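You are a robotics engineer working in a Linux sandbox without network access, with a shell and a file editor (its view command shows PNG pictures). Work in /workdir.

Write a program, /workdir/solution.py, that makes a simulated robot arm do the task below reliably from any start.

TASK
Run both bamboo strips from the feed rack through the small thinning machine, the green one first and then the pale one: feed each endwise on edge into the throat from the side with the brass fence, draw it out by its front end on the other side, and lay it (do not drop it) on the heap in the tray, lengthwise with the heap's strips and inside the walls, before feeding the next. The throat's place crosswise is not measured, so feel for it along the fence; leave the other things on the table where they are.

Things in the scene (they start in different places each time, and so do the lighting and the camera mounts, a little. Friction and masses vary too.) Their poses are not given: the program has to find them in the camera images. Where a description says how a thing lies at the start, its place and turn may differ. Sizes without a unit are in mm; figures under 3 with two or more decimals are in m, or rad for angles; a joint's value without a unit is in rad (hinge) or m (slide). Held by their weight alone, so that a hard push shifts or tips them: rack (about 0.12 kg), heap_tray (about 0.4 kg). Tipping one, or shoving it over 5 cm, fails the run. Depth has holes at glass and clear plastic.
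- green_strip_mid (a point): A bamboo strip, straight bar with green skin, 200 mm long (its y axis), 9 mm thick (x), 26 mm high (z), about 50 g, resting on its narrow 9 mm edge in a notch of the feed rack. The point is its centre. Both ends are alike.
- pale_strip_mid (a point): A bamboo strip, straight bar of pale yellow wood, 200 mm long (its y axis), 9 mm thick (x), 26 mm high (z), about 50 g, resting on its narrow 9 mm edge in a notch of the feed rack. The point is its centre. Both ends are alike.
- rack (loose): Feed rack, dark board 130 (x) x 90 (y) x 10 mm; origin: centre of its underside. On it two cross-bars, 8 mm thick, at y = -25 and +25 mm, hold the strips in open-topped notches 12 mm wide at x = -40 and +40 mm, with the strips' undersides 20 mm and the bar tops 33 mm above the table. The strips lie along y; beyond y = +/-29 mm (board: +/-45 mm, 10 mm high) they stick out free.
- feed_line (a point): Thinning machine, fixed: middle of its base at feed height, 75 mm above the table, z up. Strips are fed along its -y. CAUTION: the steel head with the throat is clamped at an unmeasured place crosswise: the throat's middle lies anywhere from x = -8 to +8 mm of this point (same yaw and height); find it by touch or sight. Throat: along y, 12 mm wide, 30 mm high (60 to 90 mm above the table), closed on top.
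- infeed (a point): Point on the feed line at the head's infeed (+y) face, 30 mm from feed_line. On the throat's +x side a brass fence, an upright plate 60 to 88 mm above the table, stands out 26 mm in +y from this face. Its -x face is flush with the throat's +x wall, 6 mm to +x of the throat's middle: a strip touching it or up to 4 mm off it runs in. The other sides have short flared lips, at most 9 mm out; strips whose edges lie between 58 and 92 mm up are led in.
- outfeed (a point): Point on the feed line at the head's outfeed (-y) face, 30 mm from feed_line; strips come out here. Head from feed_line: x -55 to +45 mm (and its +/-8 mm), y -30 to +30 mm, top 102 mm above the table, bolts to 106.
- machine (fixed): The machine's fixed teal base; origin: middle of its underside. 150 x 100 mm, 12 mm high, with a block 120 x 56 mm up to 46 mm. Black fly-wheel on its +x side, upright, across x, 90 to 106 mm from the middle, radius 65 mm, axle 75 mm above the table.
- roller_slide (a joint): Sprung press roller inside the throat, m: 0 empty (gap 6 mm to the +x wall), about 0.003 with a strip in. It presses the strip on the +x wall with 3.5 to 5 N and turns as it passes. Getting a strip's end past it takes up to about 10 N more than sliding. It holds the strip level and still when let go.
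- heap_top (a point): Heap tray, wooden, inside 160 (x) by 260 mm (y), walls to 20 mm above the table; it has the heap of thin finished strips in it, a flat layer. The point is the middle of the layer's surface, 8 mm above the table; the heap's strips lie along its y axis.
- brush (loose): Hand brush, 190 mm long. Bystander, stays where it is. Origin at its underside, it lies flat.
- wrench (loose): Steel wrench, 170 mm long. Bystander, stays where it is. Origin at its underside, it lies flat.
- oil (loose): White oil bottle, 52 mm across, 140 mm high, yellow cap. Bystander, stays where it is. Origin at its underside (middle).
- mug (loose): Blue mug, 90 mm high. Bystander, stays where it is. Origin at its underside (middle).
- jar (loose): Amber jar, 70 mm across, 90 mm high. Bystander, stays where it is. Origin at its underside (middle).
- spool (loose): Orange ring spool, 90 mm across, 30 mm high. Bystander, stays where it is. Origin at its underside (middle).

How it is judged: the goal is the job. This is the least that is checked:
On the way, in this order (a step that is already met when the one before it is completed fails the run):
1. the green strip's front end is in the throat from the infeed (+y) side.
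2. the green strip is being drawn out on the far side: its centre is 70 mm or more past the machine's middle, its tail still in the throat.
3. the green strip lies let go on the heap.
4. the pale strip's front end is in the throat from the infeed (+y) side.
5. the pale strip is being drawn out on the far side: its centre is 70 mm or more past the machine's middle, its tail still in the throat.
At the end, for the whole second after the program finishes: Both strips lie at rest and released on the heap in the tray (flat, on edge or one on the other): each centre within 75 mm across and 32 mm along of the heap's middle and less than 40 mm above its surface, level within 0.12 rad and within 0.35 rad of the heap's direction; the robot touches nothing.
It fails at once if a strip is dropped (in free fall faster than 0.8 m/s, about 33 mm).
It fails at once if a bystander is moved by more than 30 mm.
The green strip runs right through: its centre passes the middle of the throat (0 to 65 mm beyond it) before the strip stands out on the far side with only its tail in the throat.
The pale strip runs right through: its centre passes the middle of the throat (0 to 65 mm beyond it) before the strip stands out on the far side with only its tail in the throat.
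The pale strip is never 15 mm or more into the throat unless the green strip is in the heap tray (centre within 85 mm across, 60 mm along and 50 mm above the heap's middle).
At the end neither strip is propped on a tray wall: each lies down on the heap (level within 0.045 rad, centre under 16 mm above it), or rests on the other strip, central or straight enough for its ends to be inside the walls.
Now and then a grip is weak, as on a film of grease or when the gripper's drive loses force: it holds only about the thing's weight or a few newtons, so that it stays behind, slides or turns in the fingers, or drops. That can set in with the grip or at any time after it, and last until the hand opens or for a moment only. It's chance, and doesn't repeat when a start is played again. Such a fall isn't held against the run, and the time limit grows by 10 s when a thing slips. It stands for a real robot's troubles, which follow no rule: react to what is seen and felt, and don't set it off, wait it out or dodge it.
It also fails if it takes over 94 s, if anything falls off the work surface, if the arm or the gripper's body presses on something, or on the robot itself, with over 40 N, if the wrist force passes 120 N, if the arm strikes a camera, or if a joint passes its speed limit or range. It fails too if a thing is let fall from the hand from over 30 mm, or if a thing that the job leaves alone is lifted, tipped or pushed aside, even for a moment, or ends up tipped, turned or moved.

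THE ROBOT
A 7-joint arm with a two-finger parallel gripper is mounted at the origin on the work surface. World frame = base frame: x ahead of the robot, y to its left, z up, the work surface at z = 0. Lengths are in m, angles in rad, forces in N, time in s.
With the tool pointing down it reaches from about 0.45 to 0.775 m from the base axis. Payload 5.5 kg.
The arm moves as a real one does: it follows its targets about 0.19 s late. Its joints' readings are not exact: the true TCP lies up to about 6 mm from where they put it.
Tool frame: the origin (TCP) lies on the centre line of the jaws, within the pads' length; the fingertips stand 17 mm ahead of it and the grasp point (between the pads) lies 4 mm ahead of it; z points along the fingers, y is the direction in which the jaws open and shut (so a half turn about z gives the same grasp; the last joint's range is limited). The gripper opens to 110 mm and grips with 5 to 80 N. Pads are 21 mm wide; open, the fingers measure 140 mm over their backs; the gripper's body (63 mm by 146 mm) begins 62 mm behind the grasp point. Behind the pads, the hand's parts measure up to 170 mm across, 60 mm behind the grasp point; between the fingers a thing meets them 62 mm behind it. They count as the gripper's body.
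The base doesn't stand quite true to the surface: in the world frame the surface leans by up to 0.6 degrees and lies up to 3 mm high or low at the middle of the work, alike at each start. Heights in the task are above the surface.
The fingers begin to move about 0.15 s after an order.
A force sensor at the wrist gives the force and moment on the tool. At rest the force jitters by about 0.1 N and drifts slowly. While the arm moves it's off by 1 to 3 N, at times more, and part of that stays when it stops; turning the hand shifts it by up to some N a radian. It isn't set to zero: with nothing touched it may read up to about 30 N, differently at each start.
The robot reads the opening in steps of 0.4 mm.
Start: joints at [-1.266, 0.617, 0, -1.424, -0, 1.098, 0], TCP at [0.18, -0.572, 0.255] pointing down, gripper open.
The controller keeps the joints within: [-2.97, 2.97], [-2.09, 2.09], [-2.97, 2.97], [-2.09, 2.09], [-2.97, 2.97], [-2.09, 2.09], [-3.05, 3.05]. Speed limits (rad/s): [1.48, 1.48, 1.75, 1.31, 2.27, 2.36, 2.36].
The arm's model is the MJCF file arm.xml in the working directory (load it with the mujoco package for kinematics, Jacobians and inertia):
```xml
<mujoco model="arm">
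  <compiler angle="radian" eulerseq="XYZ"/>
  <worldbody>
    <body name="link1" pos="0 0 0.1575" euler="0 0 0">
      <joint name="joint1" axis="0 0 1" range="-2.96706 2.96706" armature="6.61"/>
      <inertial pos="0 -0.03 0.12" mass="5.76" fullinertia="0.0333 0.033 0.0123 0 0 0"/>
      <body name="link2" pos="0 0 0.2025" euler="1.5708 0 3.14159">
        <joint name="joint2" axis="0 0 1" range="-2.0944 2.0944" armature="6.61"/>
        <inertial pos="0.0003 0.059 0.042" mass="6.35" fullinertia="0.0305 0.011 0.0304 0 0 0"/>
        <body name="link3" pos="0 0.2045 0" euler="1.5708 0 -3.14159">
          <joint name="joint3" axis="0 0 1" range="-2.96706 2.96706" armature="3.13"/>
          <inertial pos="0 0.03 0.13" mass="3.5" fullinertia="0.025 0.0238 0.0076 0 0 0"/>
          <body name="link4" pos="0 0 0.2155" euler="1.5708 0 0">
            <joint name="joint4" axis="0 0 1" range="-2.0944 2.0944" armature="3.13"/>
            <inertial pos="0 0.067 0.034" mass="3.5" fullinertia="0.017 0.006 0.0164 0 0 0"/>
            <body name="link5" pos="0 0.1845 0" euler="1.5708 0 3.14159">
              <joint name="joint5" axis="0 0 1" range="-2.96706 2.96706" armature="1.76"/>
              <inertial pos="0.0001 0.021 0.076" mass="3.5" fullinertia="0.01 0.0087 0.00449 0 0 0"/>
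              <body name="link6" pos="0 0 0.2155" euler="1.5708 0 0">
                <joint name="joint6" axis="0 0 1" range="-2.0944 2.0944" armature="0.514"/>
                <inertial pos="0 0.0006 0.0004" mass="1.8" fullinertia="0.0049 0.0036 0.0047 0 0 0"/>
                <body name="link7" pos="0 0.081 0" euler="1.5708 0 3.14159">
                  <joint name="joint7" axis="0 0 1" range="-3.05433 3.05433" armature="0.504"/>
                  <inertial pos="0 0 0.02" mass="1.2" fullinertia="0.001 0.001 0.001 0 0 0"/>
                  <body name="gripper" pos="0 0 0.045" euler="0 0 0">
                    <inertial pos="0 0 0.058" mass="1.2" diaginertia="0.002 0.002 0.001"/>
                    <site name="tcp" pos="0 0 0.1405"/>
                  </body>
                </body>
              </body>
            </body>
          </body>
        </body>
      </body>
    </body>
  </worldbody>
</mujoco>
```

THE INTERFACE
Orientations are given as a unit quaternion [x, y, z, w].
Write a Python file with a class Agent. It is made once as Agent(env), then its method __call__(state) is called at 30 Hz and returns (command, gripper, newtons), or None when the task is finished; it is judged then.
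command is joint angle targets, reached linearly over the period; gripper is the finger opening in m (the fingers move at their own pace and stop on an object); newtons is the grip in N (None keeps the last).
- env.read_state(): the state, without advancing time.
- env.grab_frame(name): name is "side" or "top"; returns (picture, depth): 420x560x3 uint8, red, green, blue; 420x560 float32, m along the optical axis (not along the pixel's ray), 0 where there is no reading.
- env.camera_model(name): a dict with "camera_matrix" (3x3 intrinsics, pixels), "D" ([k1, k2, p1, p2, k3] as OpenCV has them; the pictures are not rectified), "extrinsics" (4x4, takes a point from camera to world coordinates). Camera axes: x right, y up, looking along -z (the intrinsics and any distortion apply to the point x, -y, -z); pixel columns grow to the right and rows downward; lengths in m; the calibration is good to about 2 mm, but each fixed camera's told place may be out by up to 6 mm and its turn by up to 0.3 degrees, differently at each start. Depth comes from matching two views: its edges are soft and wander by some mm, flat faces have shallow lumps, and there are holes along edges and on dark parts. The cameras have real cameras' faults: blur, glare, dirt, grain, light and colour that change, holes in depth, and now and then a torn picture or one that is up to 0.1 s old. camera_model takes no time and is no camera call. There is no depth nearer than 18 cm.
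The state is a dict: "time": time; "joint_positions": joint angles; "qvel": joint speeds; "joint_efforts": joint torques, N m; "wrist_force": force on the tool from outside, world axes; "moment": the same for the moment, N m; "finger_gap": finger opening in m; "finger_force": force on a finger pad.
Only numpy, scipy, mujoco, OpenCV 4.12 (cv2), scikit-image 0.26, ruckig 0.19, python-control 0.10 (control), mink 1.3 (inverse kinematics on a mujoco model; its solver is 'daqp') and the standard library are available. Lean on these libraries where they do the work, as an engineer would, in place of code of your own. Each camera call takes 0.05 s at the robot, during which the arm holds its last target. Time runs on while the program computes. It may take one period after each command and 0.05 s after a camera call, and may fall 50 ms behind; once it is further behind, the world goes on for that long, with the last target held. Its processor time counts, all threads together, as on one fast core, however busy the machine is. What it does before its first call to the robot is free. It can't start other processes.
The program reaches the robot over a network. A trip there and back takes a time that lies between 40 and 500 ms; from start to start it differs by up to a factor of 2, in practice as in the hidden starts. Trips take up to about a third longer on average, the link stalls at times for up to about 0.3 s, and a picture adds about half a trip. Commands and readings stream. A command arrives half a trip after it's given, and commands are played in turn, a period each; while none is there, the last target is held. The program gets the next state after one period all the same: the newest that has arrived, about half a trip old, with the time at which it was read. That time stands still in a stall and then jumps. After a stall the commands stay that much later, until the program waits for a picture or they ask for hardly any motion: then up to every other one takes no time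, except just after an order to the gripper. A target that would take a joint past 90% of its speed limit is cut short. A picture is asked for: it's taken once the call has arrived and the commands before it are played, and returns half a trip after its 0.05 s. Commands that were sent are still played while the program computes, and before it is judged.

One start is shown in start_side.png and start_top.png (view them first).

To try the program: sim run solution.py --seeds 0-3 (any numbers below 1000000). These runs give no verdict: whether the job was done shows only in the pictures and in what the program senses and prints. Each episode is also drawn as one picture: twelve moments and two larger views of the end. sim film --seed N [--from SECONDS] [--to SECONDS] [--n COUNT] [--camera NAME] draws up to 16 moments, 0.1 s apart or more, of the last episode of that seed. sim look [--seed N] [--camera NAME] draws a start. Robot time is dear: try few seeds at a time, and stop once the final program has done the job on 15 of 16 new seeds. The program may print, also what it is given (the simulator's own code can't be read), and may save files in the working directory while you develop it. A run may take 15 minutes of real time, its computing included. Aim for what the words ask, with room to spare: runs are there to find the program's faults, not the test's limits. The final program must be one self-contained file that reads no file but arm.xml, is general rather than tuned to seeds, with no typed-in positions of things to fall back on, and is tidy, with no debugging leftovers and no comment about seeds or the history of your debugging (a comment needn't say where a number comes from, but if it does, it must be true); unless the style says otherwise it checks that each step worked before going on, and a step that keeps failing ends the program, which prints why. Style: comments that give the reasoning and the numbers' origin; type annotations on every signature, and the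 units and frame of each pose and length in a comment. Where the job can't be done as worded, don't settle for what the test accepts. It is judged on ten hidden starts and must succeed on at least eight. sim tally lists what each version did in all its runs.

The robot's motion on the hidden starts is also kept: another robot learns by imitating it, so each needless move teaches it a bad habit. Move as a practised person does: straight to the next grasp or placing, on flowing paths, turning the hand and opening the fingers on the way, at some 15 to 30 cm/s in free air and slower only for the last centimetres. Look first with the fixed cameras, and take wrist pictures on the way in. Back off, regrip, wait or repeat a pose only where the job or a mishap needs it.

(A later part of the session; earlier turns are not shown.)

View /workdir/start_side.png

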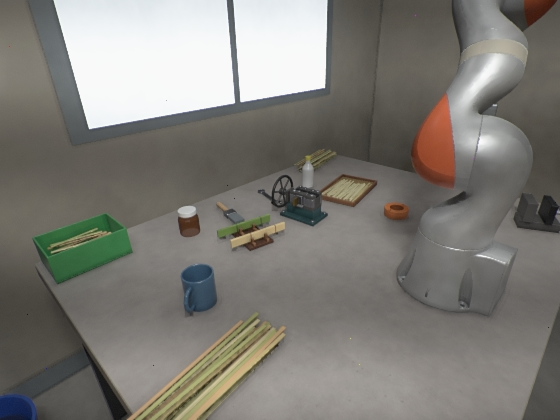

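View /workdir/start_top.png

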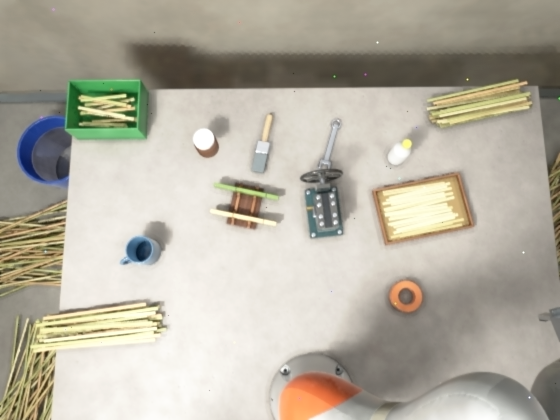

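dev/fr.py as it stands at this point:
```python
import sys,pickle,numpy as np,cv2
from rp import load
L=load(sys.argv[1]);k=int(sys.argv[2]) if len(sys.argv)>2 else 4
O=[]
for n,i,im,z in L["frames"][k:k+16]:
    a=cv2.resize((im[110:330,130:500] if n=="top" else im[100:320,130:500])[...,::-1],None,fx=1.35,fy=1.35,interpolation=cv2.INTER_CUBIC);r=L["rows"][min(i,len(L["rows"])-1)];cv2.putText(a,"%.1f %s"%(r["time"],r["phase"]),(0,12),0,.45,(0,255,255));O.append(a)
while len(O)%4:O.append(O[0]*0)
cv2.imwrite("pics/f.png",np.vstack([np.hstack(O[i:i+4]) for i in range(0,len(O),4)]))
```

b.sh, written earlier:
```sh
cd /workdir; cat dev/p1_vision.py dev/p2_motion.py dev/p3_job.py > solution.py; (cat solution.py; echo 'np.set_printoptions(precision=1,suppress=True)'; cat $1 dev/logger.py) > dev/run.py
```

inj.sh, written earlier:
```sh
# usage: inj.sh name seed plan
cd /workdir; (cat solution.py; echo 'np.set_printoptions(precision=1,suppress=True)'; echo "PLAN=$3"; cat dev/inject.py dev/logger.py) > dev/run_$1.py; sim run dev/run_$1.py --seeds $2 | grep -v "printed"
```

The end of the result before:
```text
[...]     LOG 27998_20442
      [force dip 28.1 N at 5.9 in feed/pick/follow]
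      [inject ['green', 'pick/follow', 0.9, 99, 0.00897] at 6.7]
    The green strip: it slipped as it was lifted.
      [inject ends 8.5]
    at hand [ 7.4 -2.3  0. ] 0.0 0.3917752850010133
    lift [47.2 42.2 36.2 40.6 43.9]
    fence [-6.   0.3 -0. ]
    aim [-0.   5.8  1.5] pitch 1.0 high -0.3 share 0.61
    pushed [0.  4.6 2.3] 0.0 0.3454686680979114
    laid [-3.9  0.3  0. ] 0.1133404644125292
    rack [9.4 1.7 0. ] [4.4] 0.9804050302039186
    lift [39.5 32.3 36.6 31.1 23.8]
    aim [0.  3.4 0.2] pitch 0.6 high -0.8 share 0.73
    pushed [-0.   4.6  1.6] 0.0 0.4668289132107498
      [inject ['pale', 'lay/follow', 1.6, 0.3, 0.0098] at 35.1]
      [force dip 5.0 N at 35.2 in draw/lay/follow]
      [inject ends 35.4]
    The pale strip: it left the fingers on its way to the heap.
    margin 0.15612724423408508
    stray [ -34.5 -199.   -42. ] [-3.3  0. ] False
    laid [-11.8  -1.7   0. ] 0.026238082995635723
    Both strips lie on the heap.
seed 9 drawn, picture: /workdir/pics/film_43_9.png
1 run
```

```bash
cd /workdir; python dev/fr.py 27998_20442 8; cp pics/f.png pics/g.png; sh dev/inj.sh b 9 '[("green","pick/follow",0.9,99,.00897)]' > b.txt & sh dev/inj.sh a 1 '[("pale","pick/follow",1.0,99,.00897)]' > a.txt ; wait; cat a.txt b.txt; rm a.txt b.txt
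```

View /workdir/pics/film_43_9.png

View /workdir/pics/g.png

```text
seed 1: ran (41.01 s, 0.63 s of it while the program computed)
  peaks (forces smoothed over 0.04 s; joint_speed as a share of its limit): {'wrist_N': 21.45, 'joint_speed': 0.43}
    LOG 28071_22737
    lift [37.  37.8 36.8 31.9 33.1]
    fence [ 0.7 -0.1  0. ]
    aim [-0.   1.8  0.4] pitch 0.7 high -0.8 share 0.71
    pushed [-0.   2.9 -1.3] 0.0 0.3722947386160947
    laid [-5.2 -1.1  0. ] 0.11339876826454579
    rack [0.6 0.5 0. ] [0.2] 1.053085211145561
    lift [41.3 36.4 38.5 36.6 33. ]
      [inject ['pale', 'pick/follow', 1.0, 99, 0.00897] at 22.1]
      [force dip 5.0 N at 22.3 in feed/pick/aim/settle]
    aim [-0.   8.  -4.8] pitch 9.7 high -21.7 share 0.82
    The pale strip: it turned or slid in the fingers.
      [inject ends 25.9]
    at hand [ 1.7 -3.1  0. ] 0.0 0.7053026597481212
    lift [49.5 39.6 42.3 40.4 39.1]
    aim [-0.   0.  -0.3] pitch -0.6 high 0.9 share 0.83
    pushed [-0.   4.4 -0.7] 0.0 0.3828679799934551
    laid [-6.1 -1.1  0. ] 0.05403467018959377
    Both strips lie on the heap.
seed 1 drawn, picture: /workdir/pics/film_45_1.png
1 run
seed 9: stopped at 10.72 s: the arm or the gripper's body pressed on something with over 40 N (gripper body/arm wrist3 on mug_c6) (10.72 s, 0.64 s of it while the program computed)
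  peaks (forces smoothed over 0.04 s; joint_speed as a share of its limit): {'wrist_N': 41.43, 'joint_speed': 0.48}
    LOG 28071_22734
    lift [46.7 44.2 42.4 44.3 38. ]
      [inject ['green', 'pick/follow', 0.9, 99, 0.00897] at 6.7]
      [force dip 4.8 N at 6.8 in feed/pick/aim/settle]
    aim [-0.  18.8 13. ] pitch 4.1 high 5.8 share 0.46
    The green strip: it turned or slid in the fingers.
seed 9 drawn, picture: /workdir/pics/film_44_9.png
1 run
```

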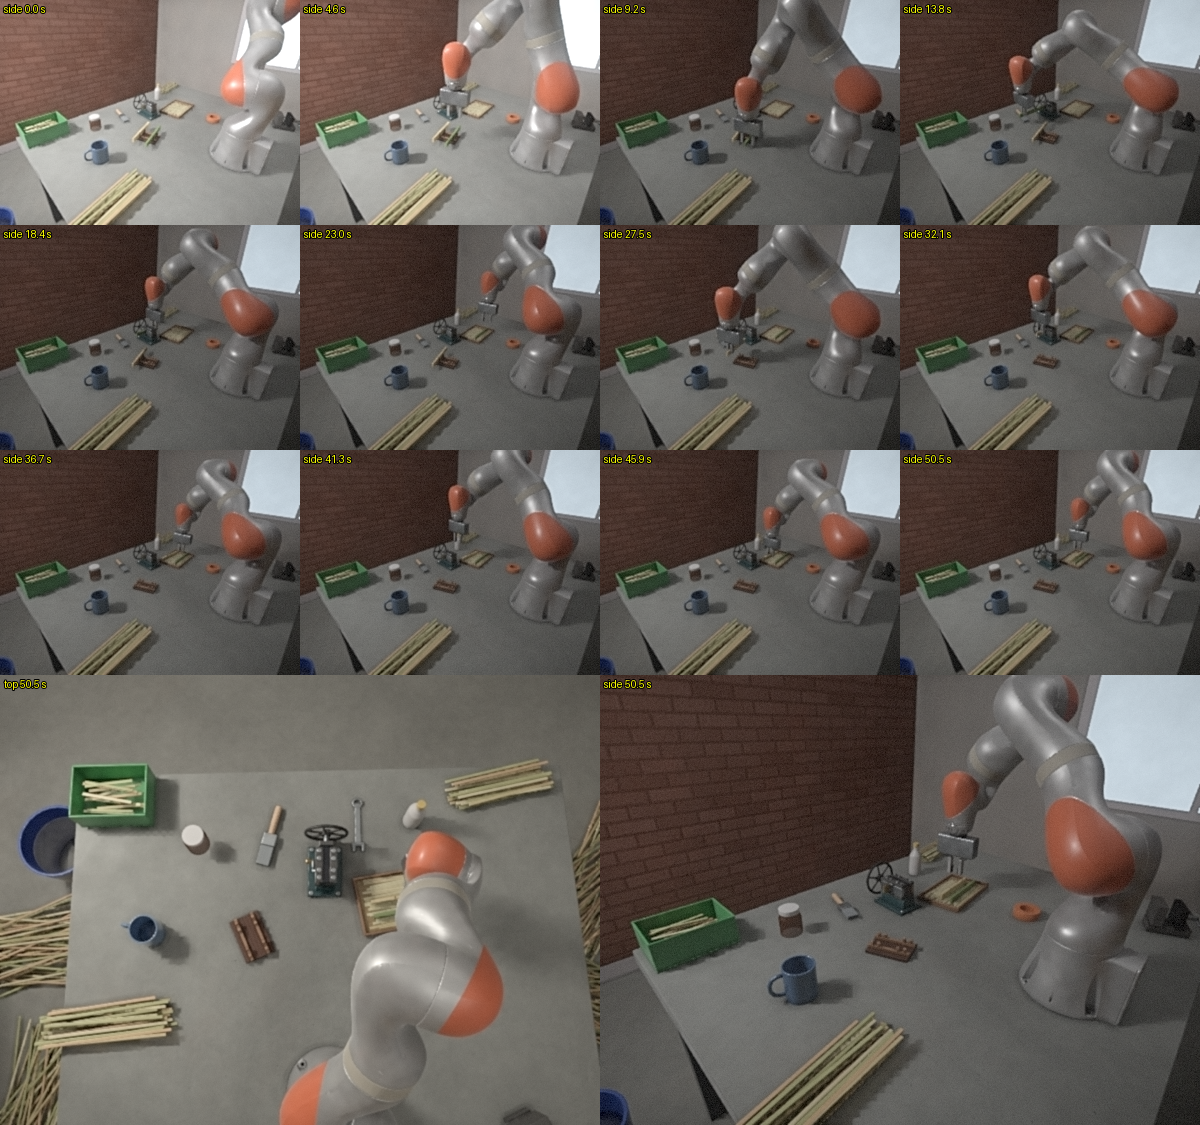

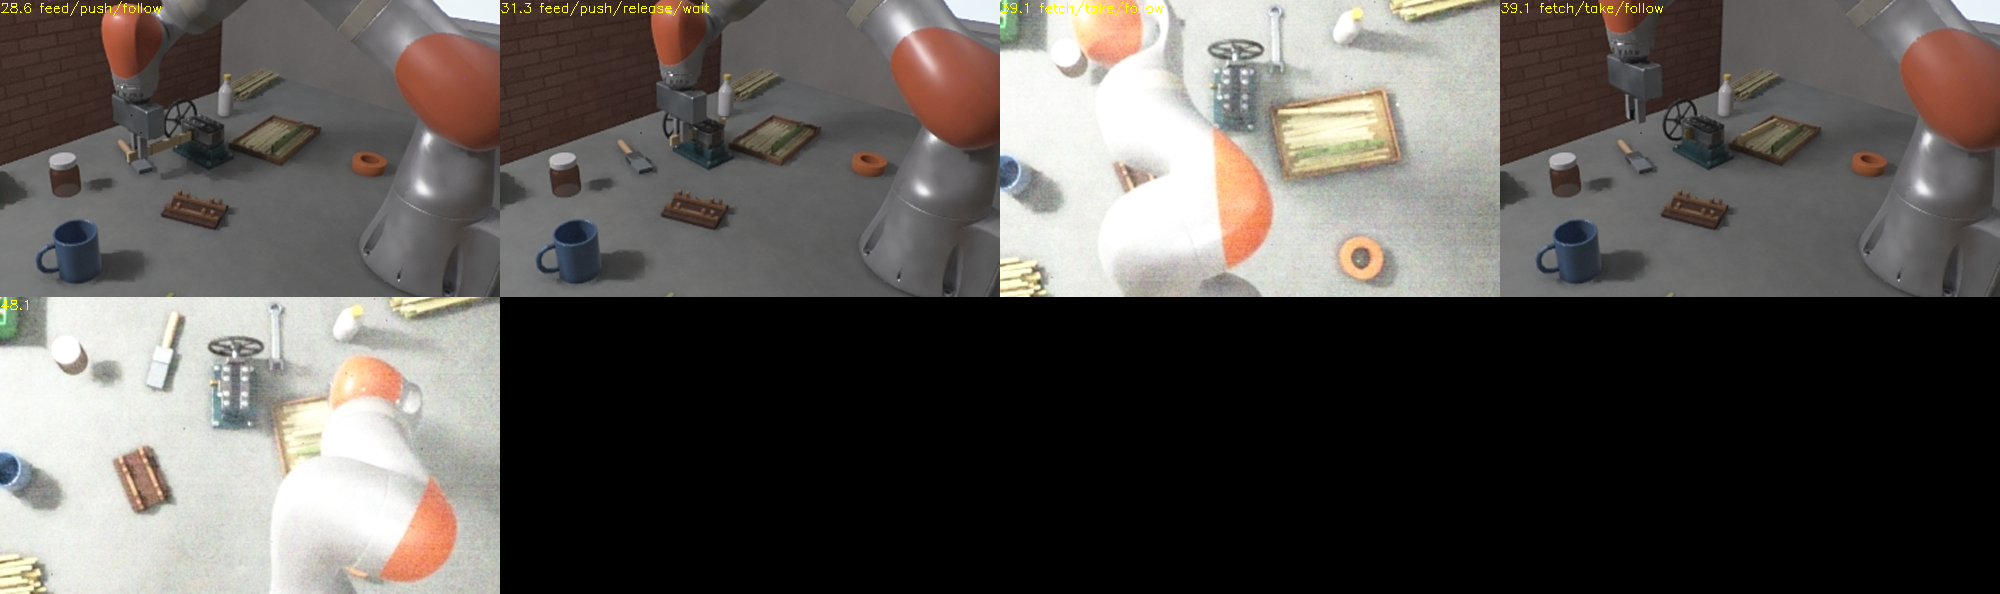

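```bash
cd /workdir && wc -l dev/p*.py && cat -n dev/p1_vision.py
```

```bash
cd /workdir && cat -n dev/p2_motion.py
```

```bash
cd /workdir && sed -n 1,330p dev/p3_job.py
```

```bash
cd /workdir && sed -n '331,$p' dev/p3_job.py; cat dev/rp.py dev/inj.sh dev/b.sh
```

```text
  506 dev/p1_vision.py
   84 dev/p2_motion.py
  541 dev/p3_job.py
   54 dev/p3_probe.py
   19 dev/plot.py
   20 dev/probe.py
 1224 total
     1	"""Run two bamboo strips through the thinning machine and lay them on the heap.
     2	
     3	Units are m, rad, N and s. Unless a comment says otherwise, places are in the
     4	SURFACE frame: the world frame tipped so that z = 0 is the work surface.
     5	
     6	A pose is the vector [x, y, z, yaw, pitch]: a turn about z, then one about the
     7	thing's own x. Its +y axis runs along a strip from the front end to the tail,
     8	as on the machine, and its x axis lies across the strip, as the jaws do. The
     9	hand's pose is that of its grasp point; a strip's pose is that of its centre.
    10	"""
    11	from __future__ import annotations
    12	
    13	from collections import deque
    14	from dataclasses import dataclass
    15	from typing import Any, Callable, Generator, Literal, Sequence
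    16	
    17	import cv2
    18	import mink
    19	import mujoco
    20	import numpy as np
    21	from scipy.ndimage import uniform_filter1d
    22	from scipy.optimize import differential_evolution
    23	from scipy.spatial.transform import Rotation
    24	
    25	Array = np.ndarray
    26	Frame = tuple[Array, Array]  # picture, and depth in m
    27	
    28	cv2.setNumThreads(1)  # the time of all threads counts, so more of them only add overhead
    29	
    30	# The surface's lean and height are alike at each start. These are the means of many
    31	# plane fits to both cameras' depth; they take a point from surface to world frame.
    32	SURFACE_TURN = Rotation.from_euler("xy", [-0.54, 0.26], degrees=True).as_matrix()
    33	SURFACE_ORIGIN = np.array([0.0, 0.0, 0.0008])
    34	
    35	# Sizes from the task's description, m.
    36	STRIP_HALF = np.array([0.0045, 0.100, 0.013])  # on edge, in its own frame
    37	FLAT_HALF = STRIP_HALF[::-1]                   # the same strip lying on its face
    38	RACK_Z = 0.033      # centre of a strip in the rack
    39	FEED_Z = 0.075      # middle of the throat
    40	HEAP_Z = 0.008      # surface of the heap
    41	HEAD_Y = 0.030      # the head's faces, machine frame
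    42	FENCE_TIP_Y = 0.056
    43	HEAD_TOP_Z = 0.106  # with its bolts
    44	ARM_Z = 0.12        # no strip is carried this high, so the arm is what shows above it
    45	FENCE_PLAY = 0.0015  # each side of a 9 mm strip in the middle of the 12 mm throat
    46	
    47	# Bolt heads, measured in rectified top pictures; m, machine frame. The head's bolts
    48	# are given from the throat's middle, as they shift with it.
    49	HEAD_BOLTS = np.array([[x, y, 0.105] for x in (-0.0433, -0.022, 0.012, 0.0337) for y in (-0.02, 0.02)])
    50	BASE_BOLTS = np.array([[x, y, 0.014] for x in (-0.0655, 0.0655) for y in (-0.04, 0.04)])
    51	
    52	# Plan-view grid for the coarse searches: all that the arm can reach in front of it, m.
    53	CELL = 0.004
    54	GRID = np.stack(np.meshgrid(np.arange(0.2, 0.95, CELL), np.arange(-0.7, 0.7, CELL), indexing="ij"), -1)
    55	WORK_AREA = np.linalg.norm(GRID, axis=-1) < 0.92  # the arm's reach and half a tray
    56	
    57	
    58	class Failure(Exception):
    59	    """A step that could not be made to work; its text says why."""
    60	
    61	
    62	# ---------------------------------------------------------------- geometry
    63	
    64	def pose_of(x: float, y: float, z: float, yaw: float = 0.0, pitch: float = 0.0) -> Array:
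    65	    return np.array([x, y, z, yaw, pitch])
    66	
    67	
    68	def turn_of(pose: Array) -> Array:
    69	    """Rotation matrices (..., 3, 3) of poses (..., 5)."""
    70	    cy, sy, cp, sp = np.cos(pose[..., 3]), np.sin(pose[..., 3]), np.cos(pose[..., 4]), np.sin(pose[..., 4])
    71	    rows = [cy, -sy * cp, sy * sp, sy, cy * cp, -cy * sp, 0 * cy, sp, cp]
    72	    return np.stack(rows, -1).reshape(pose.shape[:-1] + (3, 3))
    73	
    74	
    75	def to_surface(poses: Array, points: Array) -> Array:
    76	    """Points (..., 3), m in a thing's frame, placed at each of the poses (n, 5)."""
    77	    placed = points.reshape(-1, 3) @ turn_of(poses).transpose(0, 2, 1) + poses[:, None, :3]
    78	    return placed.reshape((-1,) + points.shape)
    79	
    80	
    81	def shifted(pose: Array, x: float = 0.0, y: float = 0.0, z: float = 0.0) -> Array:
    82	    """The pose moved along its own axes, m."""
    83	    return np.r_[pose[:3] + turn_of(pose) @ [x, y, z], pose[3:]]
    84	
    85	
    86	def raised(pose: Array, z: float) -> Array:
    87	    """The pose at height z (m) above the surface."""
    88	    return np.r_[pose[:2], z, pose[3:]]
    89	
    90	
    91	def within(frame: Array, point: Array) -> Array:
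    92	    """A point's (or pose's) place in the given pose's frame, m."""
    93	    return (point[..., :3] - frame[:3]) @ turn_of(frame)
    94	
    95	
    96	def ends_of(strip: Array) -> Array:
    97	    """The middles (2, 3) of the front end and the tail of a strip at this pose, m."""
    98	    return to_surface(strip[None], np.outer([-1, 1], [0, STRIP_HALF[1], 0]))[0]
    99	
   100	
   101	def nearest_yaw(yaw: float, reference: float) -> float:
   102	    """Strips, tray and jaws are alike after half a turn: the equal yaw nearest the reference."""
   103	    return reference + (yaw - reference + np.pi / 2) % np.pi - np.pi / 2
   104	
   105	
   106	# ---------------------------------------------------------------- cameras
   107	
   108	class Camera:
   109	    """A fixed camera's geometry, in the surface frame with OpenCV's camera axes."""
   110	
   111	    def __init__(self, name: str, model: dict[str, Array]) -> None:
   112	        self.name, self.matrix, self.distortion = name, model["camera_matrix"], model["D"]
   113	        self.turn = SURFACE_TURN.T @ model["extrinsics"][:3, :3] @ np.diag([1.0, -1.0, -1.0])
   114	        self.place = SURFACE_TURN.T @ (model["extrinsics"][:3, 3] - SURFACE_ORIGIN)  # m
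   115	        pixels = np.mgrid[:420, :560][::-1].reshape(2, -1).T.astype(float)
   116	        rays = cv2.undistortPoints(pixels[:, None], self.matrix, self.distortion).reshape(420, 560, 2)
   117	        self.rays = np.dstack([rays, np.ones((420, 560))])
   118	        self.floor = 0.0  # height at which the depth pictures show the surface, m
   119	
   120	    def cloud(self, depth: Array, step: int = 1) -> Array:
   121	        """Points (m) of every step-th pixel."""
   122	        return (self.rays[::step, ::step] * depth[::step, ::step, None]) @ self.turn.T + self.place
   123	
   124	    def level(self, depth: Array) -> None:
   125	        """Turn the camera until it sees the surface level: 0.3 degrees of error would be 7 mm."""
   126	        points = self.cloud(depth, 3)
   127	        points = points[(abs(points - [0.55, 0.0, 0.0]) < [0.35, 0.55, 0.03]).all(-1)]
   128	        terms = np.c_[points[:, :2] - self.place[:2], np.ones(len(points))]
   129	        bare = np.ones(len(points), bool)
   130	        for _ in range(5):  # each round sheds more of the things that lie on the surface
   131	            plane = np.linalg.lstsq(terms[bare], points[bare, 2], rcond=None)[0]
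   132	            misfit = points[:, 2] - terms @ plane
   133	            bare = abs(misfit) < 2.3 * misfit[bare].std()
   134	        self.turn = Rotation.from_rotvec([-plane[1], plane[0], 0.0]).as_matrix() @ self.turn
   135	        # The height left over is the mount's error and the depth's own: half goes to each.
   136	        self.floor = plane[2] / 2
   137	        self.place = self.place - [0.0, 0.0, self.floor]
   138	
   139	    def project(self, points: Array) -> Array:
   140	        """Pixels (..., 2) of points (..., 3). cv2.projectPoints is slower: it adds Jacobians."""
   141	        seen = (points - self.place) @ self.turn
   142	        x, y = seen[..., 0] / seen[..., 2], seen[..., 1] / seen[..., 2]
   143	        k1, k2, p1, p2, k3 = self.distortion
   144	        r2 = x * x + y * y
   145	        radial = 1 + r2 * (k1 + r2 * (k2 + r2 * k3))
   146	        bent = np.stack([x * radial + 2 * p1 * x * y + p2 * (r2 + 2 * x * x),
   147	                         y * radial + 2 * p2 * x * y + p1 * (r2 + 2 * y * y)], -1)
   148	        return bent * self.matrix.diagonal()[:2] + self.matrix[:2, 2]
   149	
   150	    def covered(self, pose: Array, half: Array) -> Array:
   151	        """The mask of the pixels that a box (half sizes, m) at the pose takes up."""
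   152	        corners = np.mgrid[-1:2:2, -1:2:2, -1:2:2].reshape(3, -1).T * half
   153	        pixels = self.project(to_surface(pose[None], corners)[0]).round().astype(np.int32)
   154	        return cv2.fillConvexPoly(np.zeros((420, 560), np.uint8), cv2.convexHull(pixels), 1) > 0
   155	
   156	
   157	def sample(image: Array, pixels: Array) -> Array:
   158	    """The image's values at pixels (n, ..., 2), interpolated."""
   159	    where = pixels.reshape(len(pixels), -1, 2).astype(np.float32)
   160	    values = cv2.remap(image, where, None, cv2.INTER_LINEAR, borderMode=cv2.BORDER_REPLICATE)
   161	    return values.reshape(pixels.shape[:-1])
   162	
   163	
   164	@dataclass
   165	class Evidence:
   166	    """A camera's image that is high on the thing sought, and NaN where it cannot tell."""
   167	    camera: Camera
   168	    image: Array
   169	
   170	    def at(self, points: Array) -> Array:
   171	        """Its values where the points (n, ..., 3; m) show."""
   172	        return sample(self.image, self.camera.project(points))
   173	
   174	    def contrast(self, poses: Array, edges: Array) -> Array:
   175	        """The mean step into an outline from outside, at each of the poses (n, 5).
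   176	
   177	        edges (k, 2, 3) are the ends of the outline's edges, m in the thing's frame.
   178	        """
   179	        ends = self.camera.project(to_surface(poses, edges))
   180	        start, along = ends[:, :, 0], ends[:, :, 1] - ends[:, :, 0]
   181	        length = np.linalg.norm(along, axis=-1)
   182	        inward = along[..., ::-1] * [1.0, -1.0] / length[..., None]
   183	        inward *= np.sign((inward * (self.camera.project(poses[:, None, :3]) - start)).sum(-1))[..., None]
   184	        pixels = start[:, :, None] + along[:, :, None] * np.linspace(0.1, 0.9, 6)[:, None]
   185	        step = sample(self.image, pixels + inward[:, :, None]) - sample(self.image, pixels - inward[:, :, None])
   186	        weight = np.sqrt(length)  # so that a strip's short ends have a say too
   187	        return (np.nan_to_num(step).mean(-1) * weight).sum(1) / weight.sum(1)
   188	
   189	    def without(self, pose: Array, half: Array) -> Evidence:
   190	        """The same with a box (half sizes, m) blanked out."""
   191	        return Evidence(self.camera, np.where(self.camera.covered(pose, half), np.nan, self.image))
   192	
   193	
   194	class View:
   195	    """One look through a camera, as images that hardly depend on the lighting."""
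   196	
   197	    def __init__(self, camera: Camera, frames: Sequence[Frame]) -> None:
   198	        self.camera = camera
   199	        depths = np.array([depth for _, depth in frames])
   200	        self.depth = depths.sum(0) / np.maximum((depths > 0).sum(0), 1)  # m, 0 where there is none
   201	        known = self.depth > 0
   202	        height = self.depth * (camera.rays @ camera.turn[2]) + camera.place[2] - camera.floor
   203	        height = np.where(known, height, 0.0).astype(np.float32)
   204	        near = cv2.GaussianBlur(known.astype(np.float32), (0, 0), 1.2)
   205	        filled = cv2.GaussianBlur(height, (0, 0), 1.2) / np.maximum(near, 1e-3)
   206	        self.height = np.where(known, height, filled)  # m above the surface
   207	        pictures = [picture for picture, _ in frames]
   208	        picture = np.median(pictures, 0) if len(frames) > 1 else pictures[0]
   209	        # The bare surface is grey: dividing by its colour undoes exposure and tint.
   210	        bare = (known & (abs(height) < 0.005))[::4, ::4]
   211	        balanced = picture / np.maximum(np.median(picture[::4, ::4][bare], 0), 1.0)
   212	        red, green, blue = cv2.split(balanced.astype(np.float32))
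   213	        self.grey = (red + green + blue) / 3
   214	        self.yellow = green - blue  # high on both strips, nil on the surface, shadows and steel
   215	        self.green = green - red    # high on the green strip and the teal base, low on wood
   216	
   217	    def at(self, image: Array, points: Array) -> Array:
   218	        """The image's values where the points (n, ..., 3; m) show."""
   219	        return sample(image, self.camera.project(points))
   220	
   221	    def plan(self, image: Array, z: float) -> Array:
   222	        """The image on GRID, true to place for things at height z (m)."""
   223	        return self.at(image, np.dstack([GRID, np.full(GRID.shape[:2], z)]))
   224	
   225	    def evidence(self, colour: Array, rise: Array) -> Evidence:
   226	        """Evidence of a strip from images of its colour and of its height (m).
   227	
   228	        From above it is a ridge, which still shows when its colour is blown out; at a weight
   229	        of 5 per m a racked strip's ridge counts about as much as its colour.
   230	        """
   231	        if self.camera.name != "top":
   232	            return Evidence(self.camera, colour)
   233	        return Evidence(self.camera, np.where(self.height < ARM_Z, colour + 5 * np.clip(rise, -0.01, 0.09), np.nan))
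   234	
   235	    def showing(self, colour: str) -> Evidence:
   236	        """Evidence of a strip against the grey surface and the machine."""
   237	        return self.evidence(self.yellow + self.green * (colour == "green"), self.height)
   238	
   239	    def news(self, before: View, colour: str, was: Array) -> Evidence:
   240	        """Evidence of a strip anywhere, even on the heap: the change since a look when it had pose `was`."""
   241	        kept = ~self.camera.covered(was, STRIP_HALF + 0.008)
   242	        yellower = np.maximum(self.yellow - before.yellow * kept, 0)  # shadows on the heap make it less
   243	        greener = self.green - before.green * kept
   244	        rise = self.height - before.height * kept
   245	        # Glare and shadows change colours too, but only a thing that has come there is any higher.
   246	        risen = np.clip(cv2.GaussianBlur(rise, (0, 0), 1.5) / 0.004, 0, 1)
   247	        return self.evidence((yellower + (greener if colour == "green" else -greener)) * risen, rise)
   248	
   249	    def scattered(self, evidence: Evidence) -> Array:
   250	        """The evidence on GRID, each pixel put where its depth says it is."""
   251	        arm = cv2.dilate(np.uint8(self.height > ARM_Z), np.ones((7, 7))) > 0  # with its blurred rim
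   252	        cells = ((self.camera.cloud(self.depth)[..., :2] - GRID[0, 0]) / CELL).round().astype(int)
   253	        used = (self.depth > 0) & ~arm & (evidence.image > 0) & ((cells >= 0) & (cells < GRID.shape[:2])).all(-1)
< truncated lines 261-280 >
...lter2D(evidence, -1, kernel, borderType=cv2.BORDER_CONSTANT)
   274	        _, score, _, (column, row) = cv2.minMaxLoc(response)
   275	        if score > best:
   276	            pose, best = pose_of(*GRID[row, column], 0.0, yaw), score
   277	    return pose, best
   278	
   279	
   280	def maximise(score: Callable[[Array], Array], span: Sequence[float], rounds: int = 30) -> tuple[Array, float]:
   281	    """The offsets within +/- span that score best. score takes a batch (n, len(span))."""
   282	    found = differential_evolution(
   283	        lambda batch: -score(batch.T), [(-s, s) for s in span], x0=np.zeros(len(span)), maxiter=rounds,
   284	        popsize=12, recombination=0.9, tol=0, polish=False, vectorized=True, updating="deferred", rng=0)
   285	    return found.x, -found.fun
   286	
   287	
   288	def nudged(pose: Array, axes: Sequence[int], offsets: Array) -> Array:
   289	    """Poses (n, 5): the pose with offsets (n, len(axes)) added along and about its own axes."""
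   290	    change = np.zeros((len(offsets), 5))
   291	    change[:, axes] = offsets
   292	    change[:, :3] = change[:, :3] @ turn_of(pose).T
   293	    return pose + change
   294	
   295	
   296	def outline(half_x: float, half_y: float, z: float) -> Array:
   297	    """The edges (4, 2, 3) of a level rectangle, m."""
   298	    corners = np.array([[1, 1], [-1, 1], [-1, -1], [1, -1]]) * [half_x, half_y]
   299	    corners = np.c_[corners, np.full(4, z)]
   300	    return np.stack([corners, np.roll(corners, -1, 0)], 1)
   301	
   302	
   303	def find_throat(top: View) -> Array:
   304	    """The pose of the throat's middle, with the machine's axes."""
   305	    def shape(x: Array, y: Array) -> tuple[Array, Array]:  # head and fly-wheel, less the axle between
   306	        tall = (abs(x + 0.005) < 0.05) & (abs(y) < HEAD_Y) | (abs(x - 0.098) < 0.01) & (abs(y) < 0.055)
   307	        axle = (abs(x - 0.05) < 0.05) & (abs(y) < HEAD_Y)
   308	        return tall, (abs(x - 0.02) < 0.12) & (abs(y) < 0.085) & ~tall & ~axle
   309	
   310	    evidence = top.plan(np.clip((top.height - 0.05) / 0.04, 0, 1), 0.1)
   311	    rough, margin = best_match(evidence, shape, 0.165, np.radians(np.arange(-180, 180, 10)))
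   312	    if margin < 0.5:  # a clear view gives over 0.8
   313	        raise Failure("the machine is not in view")
   314	    spots = cv2.GaussianBlur(top.grey, (0, 0), 0.8) - cv2.GaussianBlur(top.grey, (0, 0), 2.2)
   315	    angles = np.linspace(0, 2 * np.pi, 40, endpoint=False)
   316	    rim = np.c_[np.full(40, 0.098), 0.061 * np.cos(angles), FEED_Z + 0.061 * np.sin(angles)]
   317	    base = outline(0.075, 0.05, 0.012)[:3]  # the head hides the fourth edge
   318	
   319	    def score(offsets: Array) -> Array:  # x, y and yaw of the base; x of the head on it
   320	        poses = nudged(rough, [0, 1, 3], offsets[:, :3])
   321	        heads = to_surface(poses, HEAD_BOLTS) + (offsets[:, 3:] * turn_of(poses)[:, :, 0])[:, None]
   322	        return (top.at(spots, heads).mean(1) + 0.5 * top.at(spots, to_surface(poses, BASE_BOLTS)).mean(1)
   323	                - top.at(spots, to_surface(poses, rim)).mean(1) + Evidence(top.camera, top.green).contrast(poses, base))
   324	
   325	    offsets, _ = maximise(score, [0.012, 0.012, 0.17, 0.009], rounds=70)
   326	    return shifted(nudged(rough, [0, 1, 3], offsets[None, :3])[0], x=offsets[3], z=FEED_Z)
   327	
   328	
   329	def find_heap(top: View, yaw: float) -> Array:
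   330	    """The pose of the middle of the heap's surface, with its yaw nearest the given one."""
   331	    def shape(x: Array, y: Array) -> tuple[Array, Array]:
   332	        tray = (abs(x) < 0.086) & (abs(y) < 0.136)
   333	        return tray, (abs(x) < 0.11) & (abs(y) < 0.16) & ~tray
   334	
   335	    # Low and of wood colour. Things over 30 mm high, such as the bundles of canes, count against.
   336	    evidence = np.where(top.height < 0.03, np.clip(top.height / HEAP_Z, -1, 1.5) + np.clip(top.yellow / 0.15, 0, 1), -1)
   337	    rough, margin = best_match(top.plan(evidence, HEAP_Z) * WORK_AREA, shape, 0.2, np.radians(np.arange(-90, 90, 6)))
   338	    if margin < 0.7:  # a clear view gives over 1.3
   339	        raise Failure("the heap tray is not in view")
   340	    walls = outline(0.083, 0.133, 0.018)  # along the middle of their tops, which are red-brown
   341	    points = walls[:, :1] + (walls[:, 1:] - walls[:, :1]) * np.linspace(0, 1, 12)[:, None]
   342	    offsets, _ = maximise(lambda o: -top.at(top.green, to_surface(nudged(rough, [0, 1, 3], o), points)).mean((1, 2)),
   343	                          [0.015, 0.015, 0.12])
   344	    x, y, _, found_yaw, _ = nudged(rough, [0, 1, 3], offsets[None])[0]
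   345	    return pose_of(x, y, HEAP_Z, nearest_yaw(found_yaw, yaw))
   346	
   347	
   348	def silhouette(camera: Camera, pose: Array, half: Array) -> Array:
   349	    """The edges (k, 2, 3) that bound a box in the camera's picture; m, in the box's frame."""
   350	    eye = within(pose, camera.place)
   351	    edges = []
   352	    for axis in range(3):
   353	        a, b = (axis + 1) % 3, (axis + 2) % 3
   354	        for sign_a, sign_b in ((1, 1), (1, -1), (-1, 1), (-1, -1)):
   355	            if (sign_a * eye[a] > half[a]) != (sign_b * eye[b] > half[b]):  # just one of its faces shows
   356	                cuts = np.zeros((5 if axis == 1 else 2, 3))  # long edges count in four parts
   357	                cuts[:, axis], cuts[:, a], cuts[:, b] = np.linspace(-1, 1, len(cuts)), sign_a, sign_b
   358	                edges += zip(cuts[:-1] * half, cuts[1:] * half)
   359	    return np.array(edges)
   360	
   361	
   362	@dataclass
   363	class Strip:
   364	    """What is known of one strip."""
   365	    colour: str
   366	    racked: Array          # its pose in the first look
   367	    pose: Array            # where it was last seen or left
   368	    flat: bool = False     # it has fallen on its face
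   369	    through: bool = False  # it has been pushed through the machine
   370	    laid: bool = False     # it has been seen lying on the heap
   371	    strayed: bool = False  # it is not where it was put, so may lie by anything
   372	
   373	    @property
   374	    def half(self) -> Array:
   375	        """Half its size across, along and up, m."""
   376	        return FLAT_HALF if self.flat else STRIP_HALF
   377	
   378	
   379	def fit_strip(evidence: Sequence[Evidence], guess: Array, span: Sequence[float],
   380	              half: Array = STRIP_HALF, rounds: int = 30) -> tuple[Array, float]:
   381	    """The strip's pose within span (m and rad, along and about its own axes) of a guess, and its contrast."""
   382	    axes = np.flatnonzero(span)
   383	    outlines = [silhouette(seen.camera, guess, half) for seen in evidence]
   384	
   385	    def score(offsets: Array) -> Array:
   386	        poses = nudged(guess, axes, offsets)
   387	        return np.mean([seen.contrast(poses, edges) for seen, edges in zip(evidence, outlines)], 0)
   388	
   389	    offsets, contrast = maximise(score, np.array(span)[axes], rounds)
   390	    return nudged(guess, axes, offsets[None])[0], contrast
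   391	
   392	
   393	def fit_from_above(top: Evidence, guess: Array, span: Sequence[float],
   394	                   half: Array = STRIP_HALF) -> tuple[Array, float]:
   395	    """As fit_strip, then placed lengthwise by its ends alone: what lies along its sides misleads."""
   396	    pose, contrast = fit_strip([top], guess, span, half, 45)
   397	    poses = nudged(pose, [1], np.arange(-0.012, 0.0121, 0.001)[:, None])
   398	    x, y = np.meshgrid([-0.003, 0.0, 0.003], np.linspace(0.002, 0.012, 4))  # a patch by an end, m
   399	    step = np.zeros(len(poses))
   400	    for end in (-1, 1):
   401	        inside, outside = (np.c_[x.ravel(), end * (STRIP_HALF[1] + way * y.ravel()), np.full(x.size, half[2] / 2)]
   402	                           for way in (-1, 1))
   403	        rise = top.at(to_surface(poses, inside)) - top.at(to_surface(poses, outside))
   404	        if np.isfinite(rise).all():  # the arm does not hide this end
   405	            step += rise.mean(1)
   406	    return poses[step.argmax()] if step.any() else pose, contrast
   407	
   408	
   409	def greenness(view: View, pose: Array) -> float:
   410	    """Higher along the green strip than along the pale one."""
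   411	    spine = np.c_[np.zeros(20), np.linspace(-0.09, 0.09, 20), np.full(20, 0.005)]
   412	    return float(np.median(view.at(view.green, to_surface(pose[None], spine))))
   413	
   414	
   415	def find_racked_strips(top: View, yaw: float) -> list[Strip]:
   416	    """The green strip and the pale one in the rack, with their yaw nearest the given one."""
   417	    def shape(x: Array, y: Array) -> tuple[Array, Array]:  # two ridges 80 mm apart
   418	        off = abs(abs(x) - 0.04)
   419	        return (off < 0.005) & (abs(y) < 0.1), (off > 0.012) & (off < 0.024) & (abs(y) < 0.1)
   420	
   421	    evidence = top.plan(np.clip(top.height / 0.03, 0, 1) + np.clip(top.yellow / 0.3, 0, 1), 0.04)
   422	    rack, margin = best_match(evidence * WORK_AREA, shape, 0.125, np.radians(np.arange(-90, 90, 3)))
   423	    if margin < 0.4:  # a clear view gives over 0.8
   424	        raise Failure("the strips are not in view in the rack")
   425	    rack[3] = nearest_yaw(rack[3], yaw)
   426	    notches = sorted((shifted(rack, x=x, z=RACK_Z) for x in (-0.04, 0.04)), key=lambda p: -greenness(top, p))
   427	    strips = []
   428	    for colour, notch in zip(("green", "pale"), notches):
   429	        pose, _ = fit_from_above(top.showing(colour), notch, [0.006, 0.025, 0, 0.07, 0])
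   430	        strips.append(Strip(colour, pose, pose))
   431	    return strips
   432	
   433	
   434	def align_side(side: View, strips: Sequence[Strip]) -> None:
   435	    """Shift the side camera across its line of sight until it agrees with the top one on the strips."""
   436	    across = side.camera.turn[:, :2].T
   437	    seen = [(side.showing(s.colour), s.pose, silhouette(side.camera, s.pose, STRIP_HALF)) for s in strips]
   438	
   439	    def score(offsets: Array) -> Array:
   440	        shift = np.pad(offsets @ across, ((0, 0), (0, 2)))
   441	        return sum(evidence.contrast(pose + shift, edges) for evidence, pose, edges in seen)
   442	
   443	    side.camera.place = side.camera.place - maximise(score, [0.016, 0.012])[0] @ across
   444	
   445	
   446	def find_stray(views: Sequence[View], evidence: Sequence[Evidence], heap: Array) -> tuple[Array, bool]:
   447	    """Search everywhere for a strip that left the hand: its pose, and whether it lies flat."""
   448	    def shape(x: Array, y: Array) -> tuple[Array, Array]:  # wide enough for either way up
   449	        return (abs(x) < 0.007) & (abs(y) < 0.1), (abs(x) > 0.018) & (abs(x) < 0.03) & (abs(y) < 0.1)
   450	
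   451	    plan = sum(view.scattered(seen) for view, seen in zip(views, evidence))
   452	    rough, margin = best_match(plan * WORK_AREA, shape, 0.11, np.radians(np.arange(-90, 90, 4)))
   453	    print("margin", margin)
   454	    if margin < 0.05:  # the faintest case, the pale strip flat on the heap, gives about twice this
   455	        raise Failure("a strip is lost: it is nowhere in view")
   456	    floor = HEAP_Z if (abs(within(heap, rough)[:2]) < [0.08, 0.13]).all() else 0.0
   457	    # Lying level on what is there is likeliest, so a leaning pose has to fit clearly better.
   458	    fits = []
   459	    for z, flat, leaning in ((floor + STRIP_HALF[2], False, False), (floor + FLAT_HALF[2], True, False),
   460	                             (RACK_Z, False, False), (0.018, True, True), (0.028, False, True),
   461	                             (0.048, False, True), (0.070, False, True)):
   462	        pose, contrast = fit_strip(evidence, raised(rough, z), [0.012, 0.04, 0.012 * leaning, 0.08, 0.22 * leaning],
   463	                                   FLAT_HALF if flat else STRIP_HALF, 50 if leaning else 25)
   464	        fits.append((contrast * (0.85 if leaning else 1.0), pose, flat))
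   465	    return max(fits, key=lambda fit: fit[0])[1:]
   466	
   467	
   468	def level_grid(half_x: float, near_y: float, far_y: float) -> Array:
   469	    """Points (n, 3) every 10 mm over a rectangle at z = 0, m."""
   470	    x, y = np.mgrid[-half_x:half_x + 0.001:0.01, near_y:far_y + 0.001:0.01]
   471	    return np.c_[x.ravel(), y.ravel(), np.zeros(x.size)]
   472	
   473	
   474	def hand_has_room(scene: View, hands: Array) -> Array:
   475	    """For each hand pose (n, 5): is it in reach, with its body clear of the things in the first look?"""
   476	    body = to_surface(hands, level_grid(0.1, -0.05, 0.05))  # 170 by 63 mm, and a margin
   477	    underside = hands[:, 2:3] + 0.052                       # 62 mm above the grasp point, less a margin
   478	    room = abs(np.linalg.norm(hands[:, :2], axis=1) - 0.61) < 0.19
   479	    for z in (0.09, 0.13):  # the tops of jar, mug and head; of bottle and fly-wheel
   480	        body[..., 2] = z
   481	        room &= (scene.at(scene.height, body) < np.maximum(underside, z - 0.03)).all(1)
   482	    return room
   483	
   484	
   485	def free_place(scene: View, hand: Array, along: float) -> tuple[float, Array]:
   486	    """Where to stand a held strip on the bare surface: how far (m) to back off first, and the hand's pose.
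   487	
   488	    The strip's centre is `along` (m) ahead of the hand, and its front end may be trailing. Drawn
   489	    lengthwise it rides over things, but swept sideways it would take them with it.
   490	    """
   491	    shade = scene.grey * 100 / cv2.medianBlur(np.uint8(np.clip(scene.grey * 100, 1, 255)), 31)
   492	    taken = np.float32((cv2.GaussianBlur(scene.height, (0, 0), 1.5) > 0.008)
   493	                       | (cv2.GaussianBlur(shade, (0, 0), 1) > 1.25))  # the wrench is too thin for the depth
   494	    start = np.r_[hand[:2], 0.02, hand[3], 0.0]
   495	    offsets = np.mgrid[-0.16:0.161:0.02, 0.015:0.26:0.02, -0.4:0.41:0.4].reshape(3, -1).T  # across, back, turn
   496	    backed, hands = nudged(start, [1], offsets[:, 1:2]), nudged(start, [0, 1, 3], offsets)
   497	    bar, fingers = level_grid(0.02, -along - 0.11, -along + 0.11), level_grid(0.05, -0.02, 0.02)
   498	    under = scene.at(taken, to_surface(hands, np.vstack([bar, fingers]) - [0, 0, 0.01])).sum(1)
   499	    front = bar[bar[:, 1] < -0.06]
   500	    swept = sum(scene.at(taken, to_surface(backed + share * (hands - backed), front)).mean(1)
   501	                for share in (0.0, 0.25, 0.5, 0.75))
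   502	    room = hand_has_room(scene, hands) & hand_has_room(scene, backed + [0, 0, 0.015, 0, 0])
   503	    cost = under + 3 * swept + np.linalg.norm(offsets * [1, 1, 0.1], axis=1) + 1000 * ~room
   504	    if cost.min() > 8:  # a few points may be lumps in the depth
   505	        raise Failure("there is no free place to put down a strip that has slipped")
   506	    return offsets[cost.argmin(), 1], hands[cost.argmin()]
```

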